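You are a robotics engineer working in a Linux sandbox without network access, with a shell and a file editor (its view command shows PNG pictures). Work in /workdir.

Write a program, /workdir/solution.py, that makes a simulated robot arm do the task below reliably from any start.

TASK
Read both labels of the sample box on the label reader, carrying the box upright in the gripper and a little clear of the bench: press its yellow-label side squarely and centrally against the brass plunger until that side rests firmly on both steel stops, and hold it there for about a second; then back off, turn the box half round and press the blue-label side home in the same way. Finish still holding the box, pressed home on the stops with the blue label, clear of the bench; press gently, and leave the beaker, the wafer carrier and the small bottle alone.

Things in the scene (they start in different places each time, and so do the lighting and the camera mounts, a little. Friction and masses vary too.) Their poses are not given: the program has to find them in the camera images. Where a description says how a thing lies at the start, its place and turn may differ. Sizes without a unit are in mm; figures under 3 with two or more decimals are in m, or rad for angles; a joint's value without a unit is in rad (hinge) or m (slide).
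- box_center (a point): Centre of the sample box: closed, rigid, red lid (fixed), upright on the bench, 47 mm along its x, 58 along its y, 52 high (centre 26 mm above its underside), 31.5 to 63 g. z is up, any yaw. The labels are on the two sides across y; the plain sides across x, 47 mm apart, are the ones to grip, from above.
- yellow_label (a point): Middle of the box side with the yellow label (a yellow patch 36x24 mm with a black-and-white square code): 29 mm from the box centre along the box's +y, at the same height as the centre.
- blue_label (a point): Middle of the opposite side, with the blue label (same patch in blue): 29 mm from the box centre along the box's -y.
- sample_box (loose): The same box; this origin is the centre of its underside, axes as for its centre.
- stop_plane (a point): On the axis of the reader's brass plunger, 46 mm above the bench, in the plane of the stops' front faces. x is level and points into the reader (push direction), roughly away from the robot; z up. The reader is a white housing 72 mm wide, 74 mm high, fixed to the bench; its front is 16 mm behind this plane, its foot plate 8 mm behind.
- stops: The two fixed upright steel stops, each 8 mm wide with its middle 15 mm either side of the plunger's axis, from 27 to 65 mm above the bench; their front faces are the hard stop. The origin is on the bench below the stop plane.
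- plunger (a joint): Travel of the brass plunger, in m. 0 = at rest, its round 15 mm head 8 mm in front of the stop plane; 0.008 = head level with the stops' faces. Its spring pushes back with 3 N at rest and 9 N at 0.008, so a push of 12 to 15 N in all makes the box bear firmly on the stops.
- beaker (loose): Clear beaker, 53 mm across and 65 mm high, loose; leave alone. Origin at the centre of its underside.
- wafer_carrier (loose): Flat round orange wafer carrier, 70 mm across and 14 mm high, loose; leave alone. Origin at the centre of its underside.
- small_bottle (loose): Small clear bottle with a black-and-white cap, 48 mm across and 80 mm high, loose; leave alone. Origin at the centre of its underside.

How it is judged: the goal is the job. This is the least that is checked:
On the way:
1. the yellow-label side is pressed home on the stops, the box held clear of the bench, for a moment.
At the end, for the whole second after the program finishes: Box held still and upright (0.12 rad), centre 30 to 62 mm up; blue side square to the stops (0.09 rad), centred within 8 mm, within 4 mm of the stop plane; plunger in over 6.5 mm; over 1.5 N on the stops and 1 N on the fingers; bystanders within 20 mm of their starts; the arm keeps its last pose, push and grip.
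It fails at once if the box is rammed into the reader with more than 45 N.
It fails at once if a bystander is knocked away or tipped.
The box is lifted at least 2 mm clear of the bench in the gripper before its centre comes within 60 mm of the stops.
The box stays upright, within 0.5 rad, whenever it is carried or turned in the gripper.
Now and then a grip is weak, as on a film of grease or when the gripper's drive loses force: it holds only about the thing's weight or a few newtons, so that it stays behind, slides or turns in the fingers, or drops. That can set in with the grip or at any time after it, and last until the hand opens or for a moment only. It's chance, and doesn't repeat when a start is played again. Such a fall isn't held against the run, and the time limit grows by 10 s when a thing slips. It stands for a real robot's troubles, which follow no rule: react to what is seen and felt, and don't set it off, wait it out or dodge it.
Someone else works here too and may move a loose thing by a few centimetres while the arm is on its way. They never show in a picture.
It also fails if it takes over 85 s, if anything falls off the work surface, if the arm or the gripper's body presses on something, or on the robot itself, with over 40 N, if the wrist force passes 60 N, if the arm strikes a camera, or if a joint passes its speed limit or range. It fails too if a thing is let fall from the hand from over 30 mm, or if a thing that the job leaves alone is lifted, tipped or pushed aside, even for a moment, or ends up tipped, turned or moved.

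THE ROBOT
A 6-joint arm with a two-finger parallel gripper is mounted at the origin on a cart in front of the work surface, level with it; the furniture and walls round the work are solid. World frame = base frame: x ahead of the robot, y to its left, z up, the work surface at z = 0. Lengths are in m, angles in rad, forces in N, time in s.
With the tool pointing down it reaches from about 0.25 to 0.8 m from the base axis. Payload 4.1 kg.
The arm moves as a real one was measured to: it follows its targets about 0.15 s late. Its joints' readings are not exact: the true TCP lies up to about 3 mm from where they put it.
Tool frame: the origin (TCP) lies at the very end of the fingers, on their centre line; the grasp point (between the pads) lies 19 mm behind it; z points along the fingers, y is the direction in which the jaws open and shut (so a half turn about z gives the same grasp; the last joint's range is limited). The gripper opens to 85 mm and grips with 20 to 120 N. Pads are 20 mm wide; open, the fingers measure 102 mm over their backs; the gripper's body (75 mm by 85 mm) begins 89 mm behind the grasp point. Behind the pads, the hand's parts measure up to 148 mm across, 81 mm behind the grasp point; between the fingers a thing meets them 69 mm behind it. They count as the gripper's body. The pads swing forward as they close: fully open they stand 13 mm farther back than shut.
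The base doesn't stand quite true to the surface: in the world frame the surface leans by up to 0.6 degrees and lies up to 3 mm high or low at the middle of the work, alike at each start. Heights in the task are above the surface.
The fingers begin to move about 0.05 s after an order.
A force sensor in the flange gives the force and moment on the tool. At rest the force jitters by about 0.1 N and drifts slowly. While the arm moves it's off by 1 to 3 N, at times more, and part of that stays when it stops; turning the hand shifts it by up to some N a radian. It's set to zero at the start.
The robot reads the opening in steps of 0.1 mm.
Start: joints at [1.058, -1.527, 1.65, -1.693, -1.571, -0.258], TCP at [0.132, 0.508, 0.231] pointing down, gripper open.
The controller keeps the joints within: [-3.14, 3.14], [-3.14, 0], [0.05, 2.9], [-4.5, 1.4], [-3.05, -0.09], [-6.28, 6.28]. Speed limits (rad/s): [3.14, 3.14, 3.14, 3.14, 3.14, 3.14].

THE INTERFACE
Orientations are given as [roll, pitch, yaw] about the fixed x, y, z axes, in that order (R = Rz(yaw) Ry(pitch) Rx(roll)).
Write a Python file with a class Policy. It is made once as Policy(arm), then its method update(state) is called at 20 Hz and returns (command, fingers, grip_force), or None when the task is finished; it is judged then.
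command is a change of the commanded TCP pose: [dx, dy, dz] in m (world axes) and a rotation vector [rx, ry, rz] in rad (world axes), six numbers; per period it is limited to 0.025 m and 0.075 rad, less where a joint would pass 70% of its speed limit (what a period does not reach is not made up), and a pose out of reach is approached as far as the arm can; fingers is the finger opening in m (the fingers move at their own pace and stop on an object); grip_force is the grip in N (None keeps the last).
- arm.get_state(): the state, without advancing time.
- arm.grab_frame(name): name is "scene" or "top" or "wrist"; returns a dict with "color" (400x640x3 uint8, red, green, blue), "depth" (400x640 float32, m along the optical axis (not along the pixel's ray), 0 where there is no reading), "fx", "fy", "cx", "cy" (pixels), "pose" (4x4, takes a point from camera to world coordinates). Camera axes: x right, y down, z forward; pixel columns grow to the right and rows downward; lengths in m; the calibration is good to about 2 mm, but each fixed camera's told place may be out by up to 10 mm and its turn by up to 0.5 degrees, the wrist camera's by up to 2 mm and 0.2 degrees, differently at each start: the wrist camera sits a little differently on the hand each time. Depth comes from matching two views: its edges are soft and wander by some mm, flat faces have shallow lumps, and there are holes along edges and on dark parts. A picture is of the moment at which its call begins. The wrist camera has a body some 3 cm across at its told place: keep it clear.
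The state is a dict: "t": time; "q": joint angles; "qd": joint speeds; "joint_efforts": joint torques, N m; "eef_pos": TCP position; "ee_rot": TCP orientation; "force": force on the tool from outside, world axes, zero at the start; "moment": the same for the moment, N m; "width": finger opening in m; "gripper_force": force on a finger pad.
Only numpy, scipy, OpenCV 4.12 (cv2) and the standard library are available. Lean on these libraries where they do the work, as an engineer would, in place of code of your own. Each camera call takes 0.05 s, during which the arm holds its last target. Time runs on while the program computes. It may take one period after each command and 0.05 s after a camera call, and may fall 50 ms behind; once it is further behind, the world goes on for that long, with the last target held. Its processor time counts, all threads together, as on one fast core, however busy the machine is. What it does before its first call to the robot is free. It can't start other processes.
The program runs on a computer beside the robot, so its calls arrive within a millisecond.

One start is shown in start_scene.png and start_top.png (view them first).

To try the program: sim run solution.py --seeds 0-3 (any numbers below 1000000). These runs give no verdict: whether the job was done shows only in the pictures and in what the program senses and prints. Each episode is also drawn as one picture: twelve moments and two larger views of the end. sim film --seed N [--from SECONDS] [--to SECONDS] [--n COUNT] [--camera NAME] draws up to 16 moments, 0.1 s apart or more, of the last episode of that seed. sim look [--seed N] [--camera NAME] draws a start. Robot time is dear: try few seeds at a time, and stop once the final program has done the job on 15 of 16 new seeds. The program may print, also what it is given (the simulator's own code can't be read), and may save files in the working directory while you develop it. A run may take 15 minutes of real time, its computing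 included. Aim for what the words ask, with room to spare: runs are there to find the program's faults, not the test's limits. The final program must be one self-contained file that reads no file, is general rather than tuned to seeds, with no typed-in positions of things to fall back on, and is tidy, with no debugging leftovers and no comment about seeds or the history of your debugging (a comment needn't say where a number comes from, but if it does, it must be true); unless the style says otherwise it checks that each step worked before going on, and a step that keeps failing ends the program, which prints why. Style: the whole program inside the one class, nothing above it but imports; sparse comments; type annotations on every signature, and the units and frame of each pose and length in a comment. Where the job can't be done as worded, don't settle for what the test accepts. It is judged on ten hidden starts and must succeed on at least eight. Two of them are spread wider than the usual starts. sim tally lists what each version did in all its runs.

View /workdir/start_scene.png

View /workdir/start_top.png

```bash
cd /workdir; ls -la; sim --help; nproc; python3 -c "import numpy,scipy,cv2;print(numpy.__version__,scipy.__version__,cv2.__version__)"
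```

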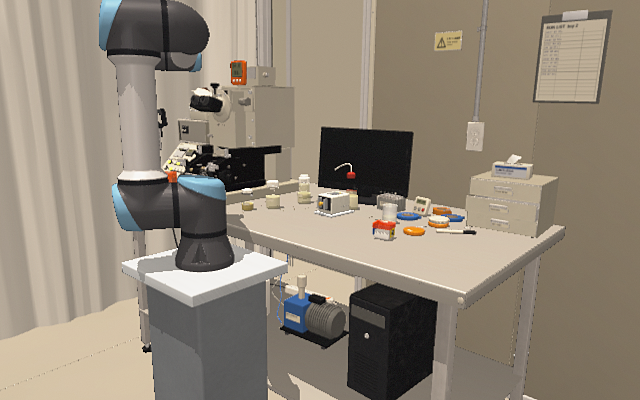

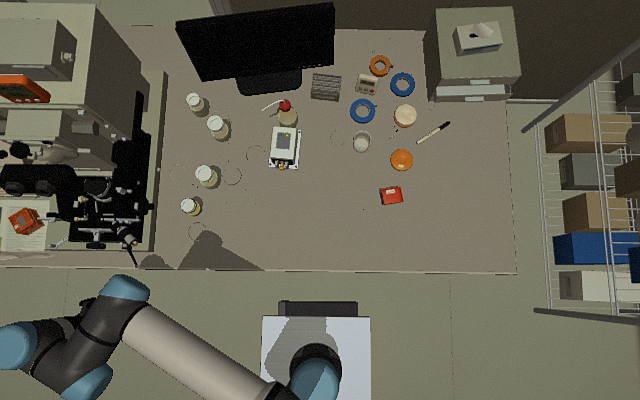

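```text
total 796
drwxr-xr-x  3 agent agent   4096 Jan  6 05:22 .
drwxr-xr-x 23 root  root    4096 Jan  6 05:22 ..
drwxr-xr-x  2 agent agent   4096 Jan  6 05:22 pics
-rw-r--r--  1 agent agent 345015 Jan  1  1970 start_scene.png
-rw-r--r--  1 agent agent 453152 Jan  1  1970 start_top.png
usage: sim [-h] {run,look,film,tally} ...

positional arguments:
  {run,look,film,tally}

options:
  -h, --help            show this help message and exit
4
2.3.5 1.16.1 4.12.0
```

```bash
cd /workdir; sim run --help; sim look --help; sim film --help; ls pics; for s in 1 2 3; do sim look --seed $s --camera top; done; sim look --seed 1 --camera wrist
```

```text
usage: sim run [-h] [--seeds SEEDS] [--film] program

positional arguments:
  program

options:
  -h, --help     show this help message and exit
  --seeds SEEDS
  --film
usage: sim look [-h] [--seed SEED] [--camera CAMERA]

options:
  -h, --help       show this help message and exit
  --seed SEED
  --camera CAMERA
usage: sim film [-h] [--seed SEED] [--from START] [--to STOP] [--n N]
                [--camera CAMERA]

options:
  -h, --help       show this help message and exit
  --seed SEED
  --from START
  --to STOP
  --n N
  --camera CAMERA
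picture: /workdir/pics/look_1.png
picture: /workdir/pics/look_2.png
picture: /workdir/pics/look_3.png
picture: /workdir/pics/look_4.png
```

```bash
cd /workdir; for s in 4 5 6; do sim look --seed $s --camera top; done; python3 -c "
import cv2,numpy as np
im=[cv2.imread(f'pics/look_{i}.png') for i in (1,2,3,5,6,7)]
print(im[0].shape)
cv2.imwrite('m.png',np.vstack([np.hstack(im[i:i+2]) for i in (0,2,4)]))"
```

View /workdir/m.png

View /workdir/pics/look_4.png

```text
picture: /workdir/pics/look_5.png
picture: /workdir/pics/look_6.png
picture: /workdir/pics/look_7.png
(400, 640, 3)
```

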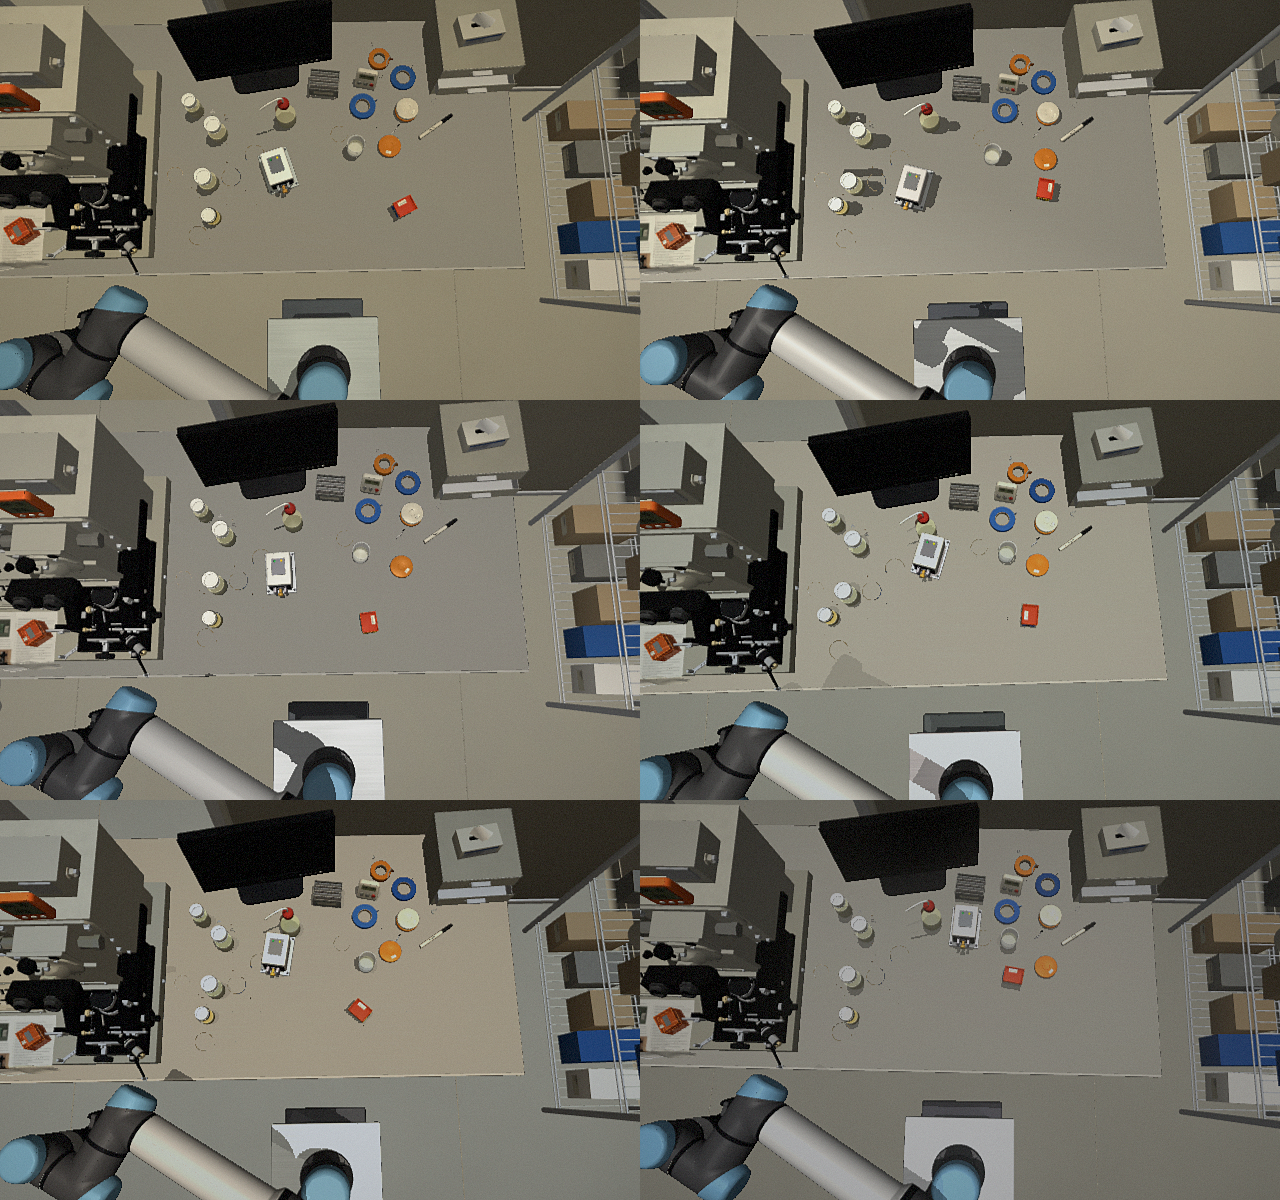

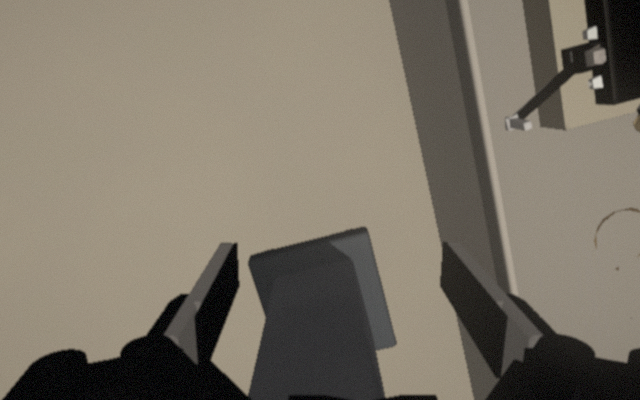

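```bash
cd /workdir; mkdir -p data; cat > dump.py <<'E'
import numpy as np, pickle, time, os
class Policy:
    def __init__(s, arm):
        s.arm=arm
    def update(s, st):
        d={n:s.arm.grab_frame(n) for n in ('top','scene','wrist')}
        d['st']=st
        k=len([f for f in os.listdir('data') if f.startswith('start')])
        pickle.dump(d,open(f'data/start_{k}_{int(time.time()*1000)%100000}.pkl','wb'))
        print(st)
        for n in ('top','scene','wrist'): print(n,{k:v for k,v in d[n].items() if k not in('color','depth')})
        return None
E
sim run dump.py --seeds 1-2; ls data
```

```text
seed 1: ran (1.45 s)
  peaks (forces smoothed over 0.04 s; joint_speed as a share of its limit): {'wrist_N': 0.02, 'joint_speed': 0.0}
  printed:
    {'t': 0.0, 'q': array([ 1.057908, -1.527096,  1.649604, -1.693212, -1.5708  , -0.258096]), 'qd': array([-0.00020865,  0.00024749, -0.00062444, -0.00010897,  0.00114207,
            0.0008471 ]), 'joint_efforts': array([  0.17765211, -25.3270486 , -22.88075977,  -2.53524272,
             0.04325719,   0.03991156]), 'eef_pos': array([0.13232008, 0.50804052, 0.23115592]), 'ee_rot': array([-3.14157264e+00,  9.02062690e-05,  1.31600400e+00]), 'force': array([0., 0., 0.]), 'moment': array([0.00696306, 0.00464177, 0.00262376]), 'gripper_force': 0.0, 'width': 0.085412}
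    top {'fx': 453.5742588593183, 'fy': 453.5742588593183, 'cx': 324.6178138897452, 'cy': 199.70893398485273, 'pose': array([[-0.01890252, -0.98562878,  0.16786486,  0.25862684],
           [-0.99978475,  0.02006966,  0.00525889, -0.007908  ],
           [-0.0085523 , -0.16772932, -0.98579599,  1.34183314],
           [ 0.        ,  0.        ,  0.        ,  1.        ]])}
    scene {'fx': 477.51086652644904, 'fy': 477.51086652644904, 'cx': 324.342107462334, 'cy': 208.79660704032034, 'pose': array([[ 0.64760154, -0.17424067,  0.74179002, -0.69003892],
           [-0.76192238, -0.13619022,  0.63318758, -1.02932536],
           [-0.00930248, -0.97523967, -0.22095486,  0.41605503],
           [ 0.        ,  0.        ,  0.        ,  1.        ]])}
    wrist {'fx': 444.4954373245601, 'fy': 444.4954373245601, 'cx': 317.3922177095301, 'cy': 196.05895109338942, 'pose': array([[ 9.67652361e-01, -2.44672576e-01, -6.15161603e-02,
             1.40545649e-01],
           [-2.52286681e-01, -9.39005113e-01, -2.33710993e-01,
             5.81701640e-01],
           [-5.81318258e-04,  2.41670702e-01, -9.70358147e-01,
             4.19638013e-01],
           [ 0.00000000e+00,  0.00000000e+00,  0.00000000e+00,
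             1.00000000e+00]])}
seed 2: ran (1.45 s)
  peaks (forces smoothed over 0.04 s; joint_speed as a share of its limit): {'wrist_N': 0.02, 'joint_speed': 0.0}
  printed:
    {'t': 0.0, 'q': array([ 1.05792 , -1.527096,  1.649604, -1.6932  , -1.570812, -0.258084]), 'qd': array([-0.00033556, -0.00038792,  0.00089179,  0.00030058,  0.00064895,
           -0.00078922]), 'joint_efforts': array([ 1.68507349e-01, -2.53648469e+01, -2.29036586e+01, -2.54246564e+00,
           -2.36529898e-04, -3.09085366e-02]), 'eef_pos': array([0.1323154 , 0.50803706, 0.23115472]), 'ee_rot': array([-3.14158118e+00,  1.04871820e-04,  1.31600400e+00]), 'force': array([0., 0., 0.]), 'moment': array([-0.00010689,  0.00101158,  0.00076283]), 'gripper_force': 0.0, 'width': 0.085412}
    top {'fx': 453.5742588593183, 'fy': 453.5742588593183, 'cx': 324.6178138897452, 'cy': 199.70893398485273, 'pose': array([[-0.02955328, -0.98154899,  0.18891317,  0.24827685],
           [-0.99938642,  0.03256997,  0.01288355, -0.01765881],
           [-0.01879873, -0.18841651, -0.98190928,  1.37504105],
           [ 0.        ,  0.        ,  0.        ,  1.        ]])}
    scene {'fx': 477.51086652644904, 'fy': 477.51086652644904, 'cx': 324.342107462334, 'cy': 208.79660704032034, 'pose': array([[ 0.64821997, -0.17296444,  0.7415485 , -0.7139091 ],
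           [-0.76144469, -0.14265479,  0.6323382 , -1.04600897],
           [-0.00358658, -0.97454241, -0.22417454,  0.42159405],
           [ 0.        ,  0.        ,  0.        ,  1.        ]])}
    wrist {'fx': 444.4954373245601, 'fy': 444.4954373245601, 'cx': 317.3922177095301, 'cy': 196.05895109338942, 'pose': array([[ 9.67652361e-01, -2.44672576e-01, -6.15161603e-02,
             1.40542861e-01],
           [-2.52286681e-01, -9.39005113e-01, -2.33710993e-01,
             5.81702254e-01],
           [-5.81318258e-04,  2.41670702e-01, -9.70358147e-01,
             4.19637030e-01],
           [ 0.00000000e+00,  0.00000000e+00,  0.00000000e+00,
             1.00000000e+00]])}
2 run
start_0_10039.pkl
start_1_10072.pkl
```

```bash
cd /workdir; cat > viz.py <<'E'
import numpy as np, cv2, pickle, glob
def cloud(f):
    v,u=np.mgrid[:400,:640]; d=f['depth']
    p=np.stack([(u-f['cx'])/f['fx']*d,(v-f['cy'])/f['fy']*d,d],-1)
    return p@f['pose'][:3,:3].T+f['pose'][:3,3]
def hm(f,lo=-.02,hi=.1):
    P=cloud(f); z=np.clip((P[...,2]-lo)/(hi-lo),0,1)
    im=cv2.applyColorMap((z*255).astype(np.uint8),cv2.COLORMAP_TURBO); im[f['depth']==0]=0
    return im
E
python3 -c "
from viz import *
o=[]
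for fn in sorted(glob.glob('data/start*')):
    f=pickle.load(open(fn,'rb'))['top']
    o.append(np.hstack([cv2.resize(i[70:260,170:470],None,fx=3,fy=3,interpolation=cv2.INTER_NEAREST) for i in (f['color'][...,::-1],hm(f))]))
    P=cloud(f)
    for uv in [(403,206),(276,165),(210,216),(354,146),(389,146),(285,110),(320,240),(200,255),(480,250),(480,140),(150,200),(260,60)]: print(uv,P[uv[1],uv[0]].round(3),f['color'][uv[1],uv[0]])
cv2.imwrite('m.png',np.vstack(o))"
```

View /workdir/m.png

```text
(403, 206) [ 0.483 -0.238  0.01 ] [142 139 124]
(276, 165) [0.62  0.146 0.031] [145 139 124]
(210, 216) [0.471 0.351 0.013] [157 153 139]
(354, 146) [ 0.668 -0.095  0.046] [126 125 114]
(389, 146) [ 0.676 -0.207  0.007] [142 138 125]
(285, 110) [0.745 0.103 0.161] [72 12  3]
(320, 240) [0.388 0.018 0.011] [150 143 131]
(200, 255) [0.353 0.379 0.016] [161 154 138]
(480, 250) [ 0.344 -0.462 -0.002] [140 135 119]
(480, 140) [ 0.686 -0.492  0.005] [138 132 119]
(150, 200) [0.513 0.509 0.085] [0 0 8]
(260, 60) [ 0.248 -0.018  1.375] [0 0 0]
(403, 206) [ 0.455 -0.226  0.054] [185  62  38]
(276, 165) [0.576 0.135 0.086] [109 109 102]
(210, 216) [0.433 0.32  0.085] [217 211 182]
(354, 146) [ 0.645 -0.092  0.023] [187 183 148]
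(389, 146) [ 0.646 -0.199  0.014] [187 110  39]
(285, 110) [ 0.259 -0.008  1.342] [157 154 112]
(320, 240) [ 0.367  0.015 -0.001] [136 130 110]
(200, 255) [0.329 0.369 0.003] [135 125 109]
(480, 250) [ 0.328 -0.457 -0.007] [139 132 111]
(480, 140) [ 0.665 -0.483 -0.008] [134 125 104]
(150, 200) [0.487 0.503 0.055] [163 155 122]
(260, 60) [0.893 0.181 0.094] [14  9  4]
```

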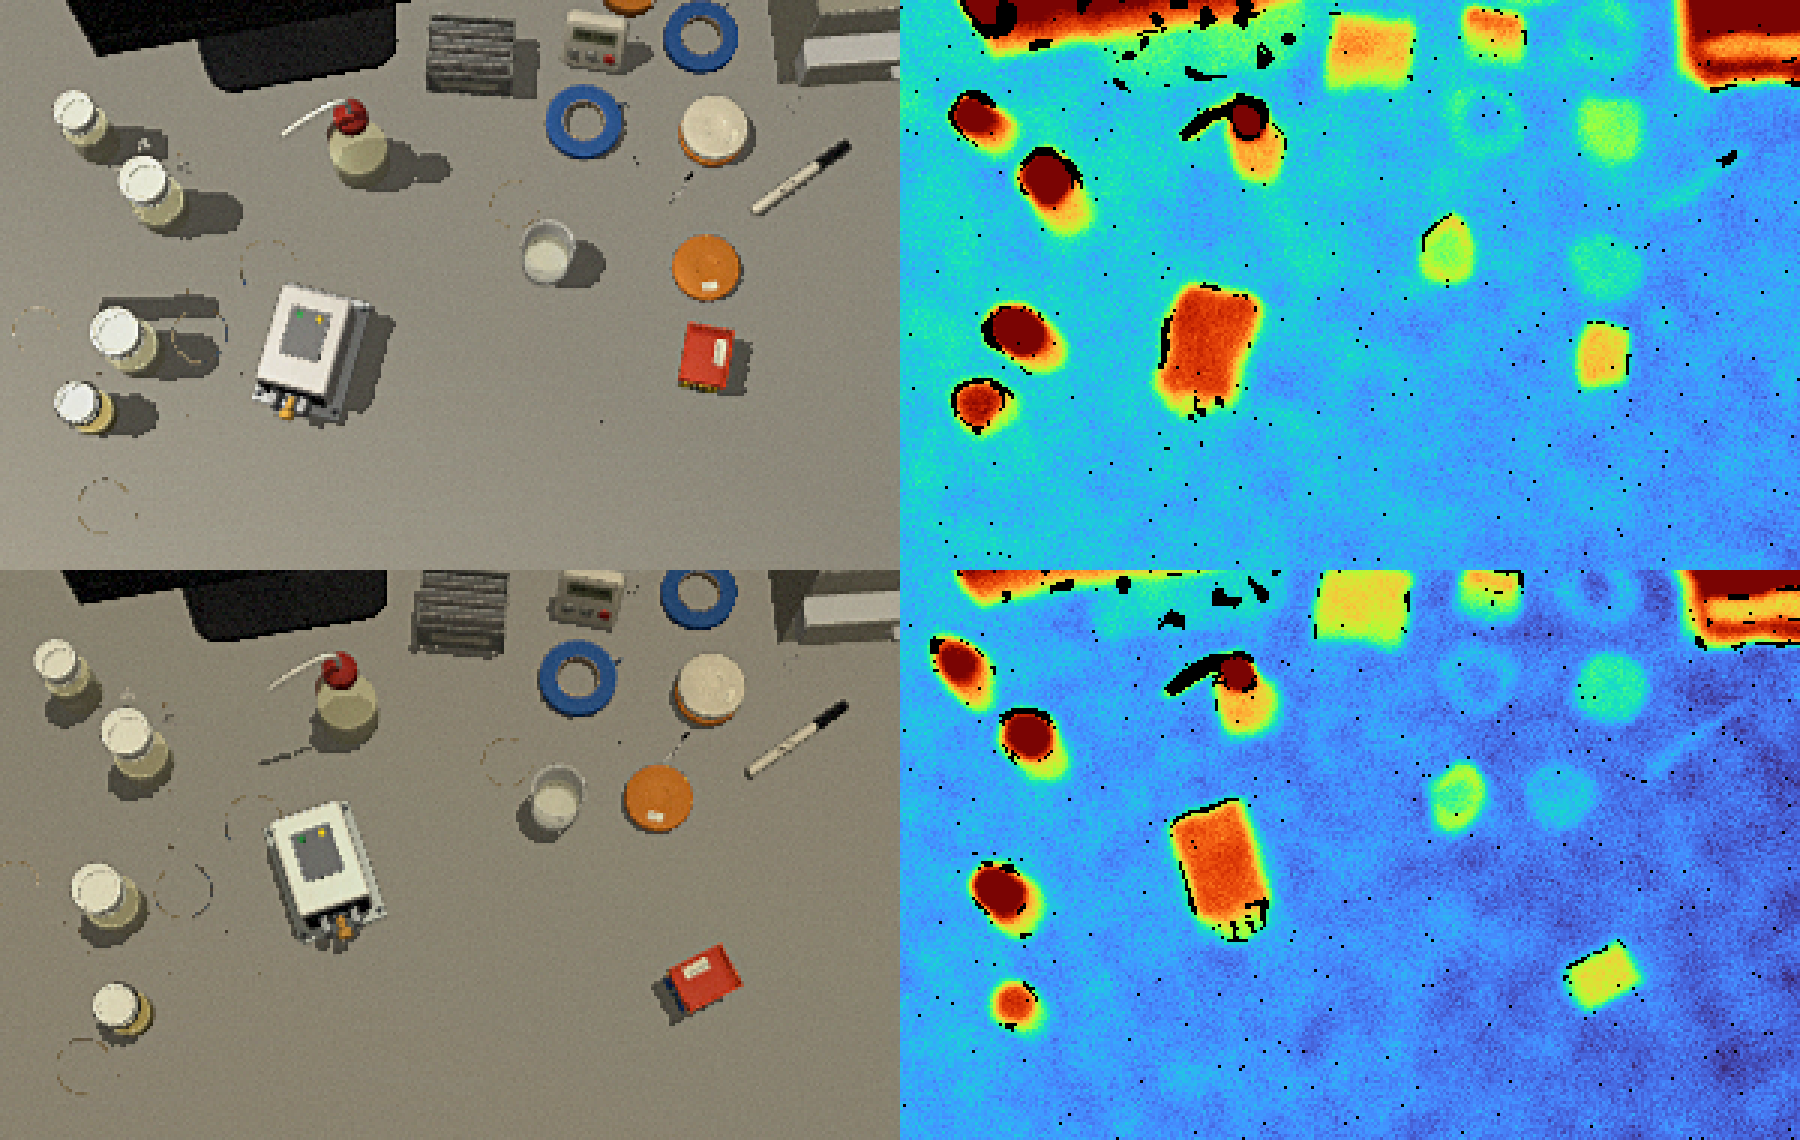

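```bash
cd /workdir; cat > probe.py <<'E'
import numpy as np, pickle, time, os, cv2
from scipy.spatial.transform import Rotation as Rot
def cloud(f):
    v,u=np.mgrid[:400,:640]; d=f['depth']
    p=np.stack([(u-f['cx'])/f['fx']*d,(v-f['cy'])/f['fy']*d,d],-1)
    return p@f['pose'][:3,:3].T+f['pose'][:3,3]
def coarse(f):
    P=cloud(f); ok=(f['depth']>0)&(P[...,0]>.3)&(P[...,0]<.85)&(abs(P[...,1])<.42)
    m=ok&(abs(P[...,2])<.025)
    for t in (.01,.006,.004):
        Q=P[m][::5]; c=np.linalg.lstsq(np.c_[Q[:,:2],np.ones(len(Q))],Q[:,2],rcond=None)[0]
        h=P[...,2]-P[...,:2]@c[:2]-c[2]; m=ok&(abs(h)<t)
    hsv=cv2.cvtColor(f['color'],cv2.COLOR_RGB2HSV)
    red=ok&((hsv[...,0]<9)|(hsv[...,0]>172))&(hsv[...,1]>130)&(abs(h-.05)<.02)
    out=[]
    for m in (red,ok&(abs(h-.074)<.01)):
        n,l,s,_=cv2.connectedComponentsWithStats(m.astype(np.uint8))
        k=1+np.argmax(s[1:,4]); Q=P[l==k][:,:2]
        r=cv2.minAreaRect(Q.astype(np.float32)); a=np.radians(r[2])+(np.pi/2 if r[1][1]>r[1][0] else 0)
        a=(a+np.pi/2)%np.pi-np.pi/2
        print(r,a); out.append((np.array(r[0]),a))
    return out
class Policy:
    def __init__(s, arm):
        s.arm=arm; s.g=s.run(); s.w=.085; s.D={'log':[]}
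    def update(s, st):
        s.st=st; s.D['log'].append(st)
        try: c=next(s.g)
        except StopIteration:
            pickle.dump(s.D,open(f'data/probe_{int(time.time())}.pkl','wb')); return None
        return c,s.w,60
    def go(s,p,yaw,v=.25,settle=8):
        p=np.array(p,float); p0=s.p; y0=s.y
        n=int(max(np.linalg.norm(p-p0)/v,abs(yaw-y0)/1.0,.3)*1.5*20)+1
        for i in range(1,n+1):
            u=i/n; u=u*u*(3-2*u); q=p0+(p-p0)*u; y=y0+(yaw-y0)*u
            c=np.r_[q-s.p,0,0,y-s.y]; s.p=q; s.y=y; yield c
        for i in range(settle): yield np.zeros(6)
        print(round(s.st['t'],2),'err',(s.st['eef_pos']-s.p).round(4),s.st['ee_rot'].round(4),round(s.y,4),s.st['force'].round(2),s.st['moment'].round(3))
    def snap(s,n):
        s.D[n]=dict(s.arm.grab_frame('wrist'),st=s.st); return s.D[n]
    def run(s):
        s.p=s.st['eef_pos'].copy(); s.y=s.st['ee_rot'][2]
        s.D['top']=s.arm.grab_frame('top')
        (b,ba),(r,ra)=coarse(s.D['top'])
        u=np.array([np.cos(ra),np.sin(ra)])
        yield from s.go([*(r-u*.07),.2],ra+np.pi); s.snap('r1')
        yield from s.go([*(r-u*.04),.12],ra+np.pi); s.snap('r2')
        yield from s.go([*(r-u*.04),.12],ra); s.snap('r3')
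        ub=np.array([np.cos(ba),np.sin(ba)])
        yield from s.go([*(b+ub*.03),.12],ba); s.snap('b1')
        yield from s.go([*b,.08],ba); f=s.snap('b2')
        P=cloud(f); hsv=cv2.cvtColor(f['color'],cv2.COLOR_RGB2HSV)
        red=(f['depth']>0)&((hsv[...,0]<9)|(hsv[...,0]>172))&(hsv[...,1]>130)&(abs(P[...,2]-.052)<.008)
        q=cv2.minAreaRect(P[red][:,:2].astype(np.float32)); print(q)
        a=np.radians(q[2])+(np.pi/2 if q[1][1]>q[1][0] else 0); ba+=(a-ba+np.pi/2)%np.pi-np.pi/2
        b=np.array(q[0]); z=np.median(P[red][:,2])-.052
        yield from s.go([*b,.08],ba)
        yield from s.go([*b,z+.009],ba,.1); s.snap('g0')
        s.w=.03
        for i in range(20): yield np.zeros(6)
        s.snap('g1'); print(s.st)
        yield from s.go([*b,z+.029],ba,.1); s.snap('g2')
        yield from s.go([*(r-u*.14),z+.029],ra,.2); s.snap('p0')
        f0=s.st['force'].copy()
        for i in range(200):
            F=-(s.st['force']-f0)[:2]@u
            d=np.clip((13-F)*.00006,-.0002,.0005)
            s.p=s.p+np.r_[u*d,0]; yield np.r_[u*d,0,0,0,0]
        s.snap('p1')
        yield from s.go([*(r-u*.14),z+.029],ra,.1)
        yield from s.go([*(r-u*.14),z+.029],ra+np.pi,.1); s.snap('p2')
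        s.D['u']=u
E
sim run probe.py --seeds 1; ls data pics
```

```text
seed 1: ran (38.95 s)
  peaks (forces smoothed over 0.04 s; joint_speed as a share of its limit): {'wrist_N': 15.79, 'joint_speed': 0.48}
  printed:
    ((0.4608285129070282, -0.232622891664505), (0.043294332921504974, 0.06242918223142624), 25.071617126464844) -1.1332140591386857
    ((0.5715762972831726, 0.13582897186279297), (0.10490459203720093, 0.06409680098295212), 17.34941864013672) 0.302804478577263
    3.75 err [-0.  0. -0.] [ 3.1416e+00  1.0000e-04 -2.8389e+00] 3.4444 [-0.75  8.59 -0.35] [ 0.042  0.002 -0.138]
    4.75 err [-0.     -0.      0.0001] [ 3.1416  0.     -2.8388] 3.4444 [-1.1   8.29  0.5 ] [ 0.034  0.011 -0.135]
    9.95 err [0. 0. 0.] [-3.1416e+00  1.0000e-04  3.0290e-01] 0.3028 [-4.66 -0.38  0.59] [-0.005  0.025 -0.007]
    12.75 err [ 0.  0. -0.] [-3.1416e+00  1.0000e-04 -1.1331e+00] -1.1332 [-7.26  5.4   0.33] [ 0.009  0.044 -0.105]
    13.7 err [ 0.     -0.      0.0001] [-3.1416e+00  1.0000e-04 -1.1332e+00] -1.1332 [-6.9   4.69  0.14] [ 0.018  0.047 -0.111]
    ((0.4669533967971802, -0.24318060278892517), (0.047131575644016266, 0.06108162924647331), 26.08294677734375)
    14.65 err [-0.  0. -0.] [-3.1416e+00  1.0000e-04 -1.1156e+00] -1.1156 [-7.44  4.86 -0.06] [ 0.023  0.051 -0.11 ]
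    16.15 err [-0.  0.  0.] [-3.1416e+00  1.0000e-04 -1.1156e+00] -1.1156 [-7.12  4.75  0.51] [ 0.02   0.05  -0.102]
    {'t': 17.2, 'q': array([-0.737532, -1.302816,  2.015268, -2.284452, -1.570728,  0.378048]), 'qd': array([ 2.10292948e-04,  2.57560989e-04, -2.07714466e-04, -2.83241136e-04,
            6.06593672e-04,  7.16322752e-05]), 'joint_efforts': array([-3.36372301e-01, -2.72156978e+01, -1.58614293e+01, -1.98590840e+00,
           -1.37572794e-02, -8.33062461e-02]), 'eef_pos': array([ 0.4672615 , -0.24346402,  0.00817834]), 'ee_rot': array([-3.14108487e+00, -1.09345818e-03, -1.11558024e+00]), 'force': array([-6.97929503,  4.48842789,  5.74895122]), 'moment': array([ 0.00884728,  0.02394847, -0.10879108]), 'gripper_force': 62.10374569374835, 'width': 0.044409000000000004}
    18.15 err [-0.      0.     -0.0001] [ 3.1416e+00  2.0000e-04 -1.1156e+00] -1.1156 [-7.08  4.72 -1.11] [ 0.031  0.049 -0.101]
    21.15 err [-0. -0. -0.] [-3.1415e+00  2.0000e-04  3.0270e-01] 0.3028 [-4.1  -1.02 -0.89] [-0.011  0.017 -0.02 ]
    32.45 err [-0.  0. -0.] [-3.1415e+00  2.0000e-04  3.0280e-01] 0.3028 [-3.98 -0.39 -0.48] [-0.007  0.027 -0.008]
    37.6 err [-0.  0. -0.] [ 3.1415 -0.     -2.8389] 3.4444 [-0.26  8.09 -0.56] [ 0.037  0.007 -0.132]
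seed 1 drawn, picture: /workdir/pics/film_3_1.png
1 run
data:
probe_1799213117.pkl
start_0_10039.pkl
start_1_10072.pkl

pics:
film_3_1.png
look_1.png
look_2.png
look_3.png
look_4.png
look_5.png
look_6.png
look_7.png
```

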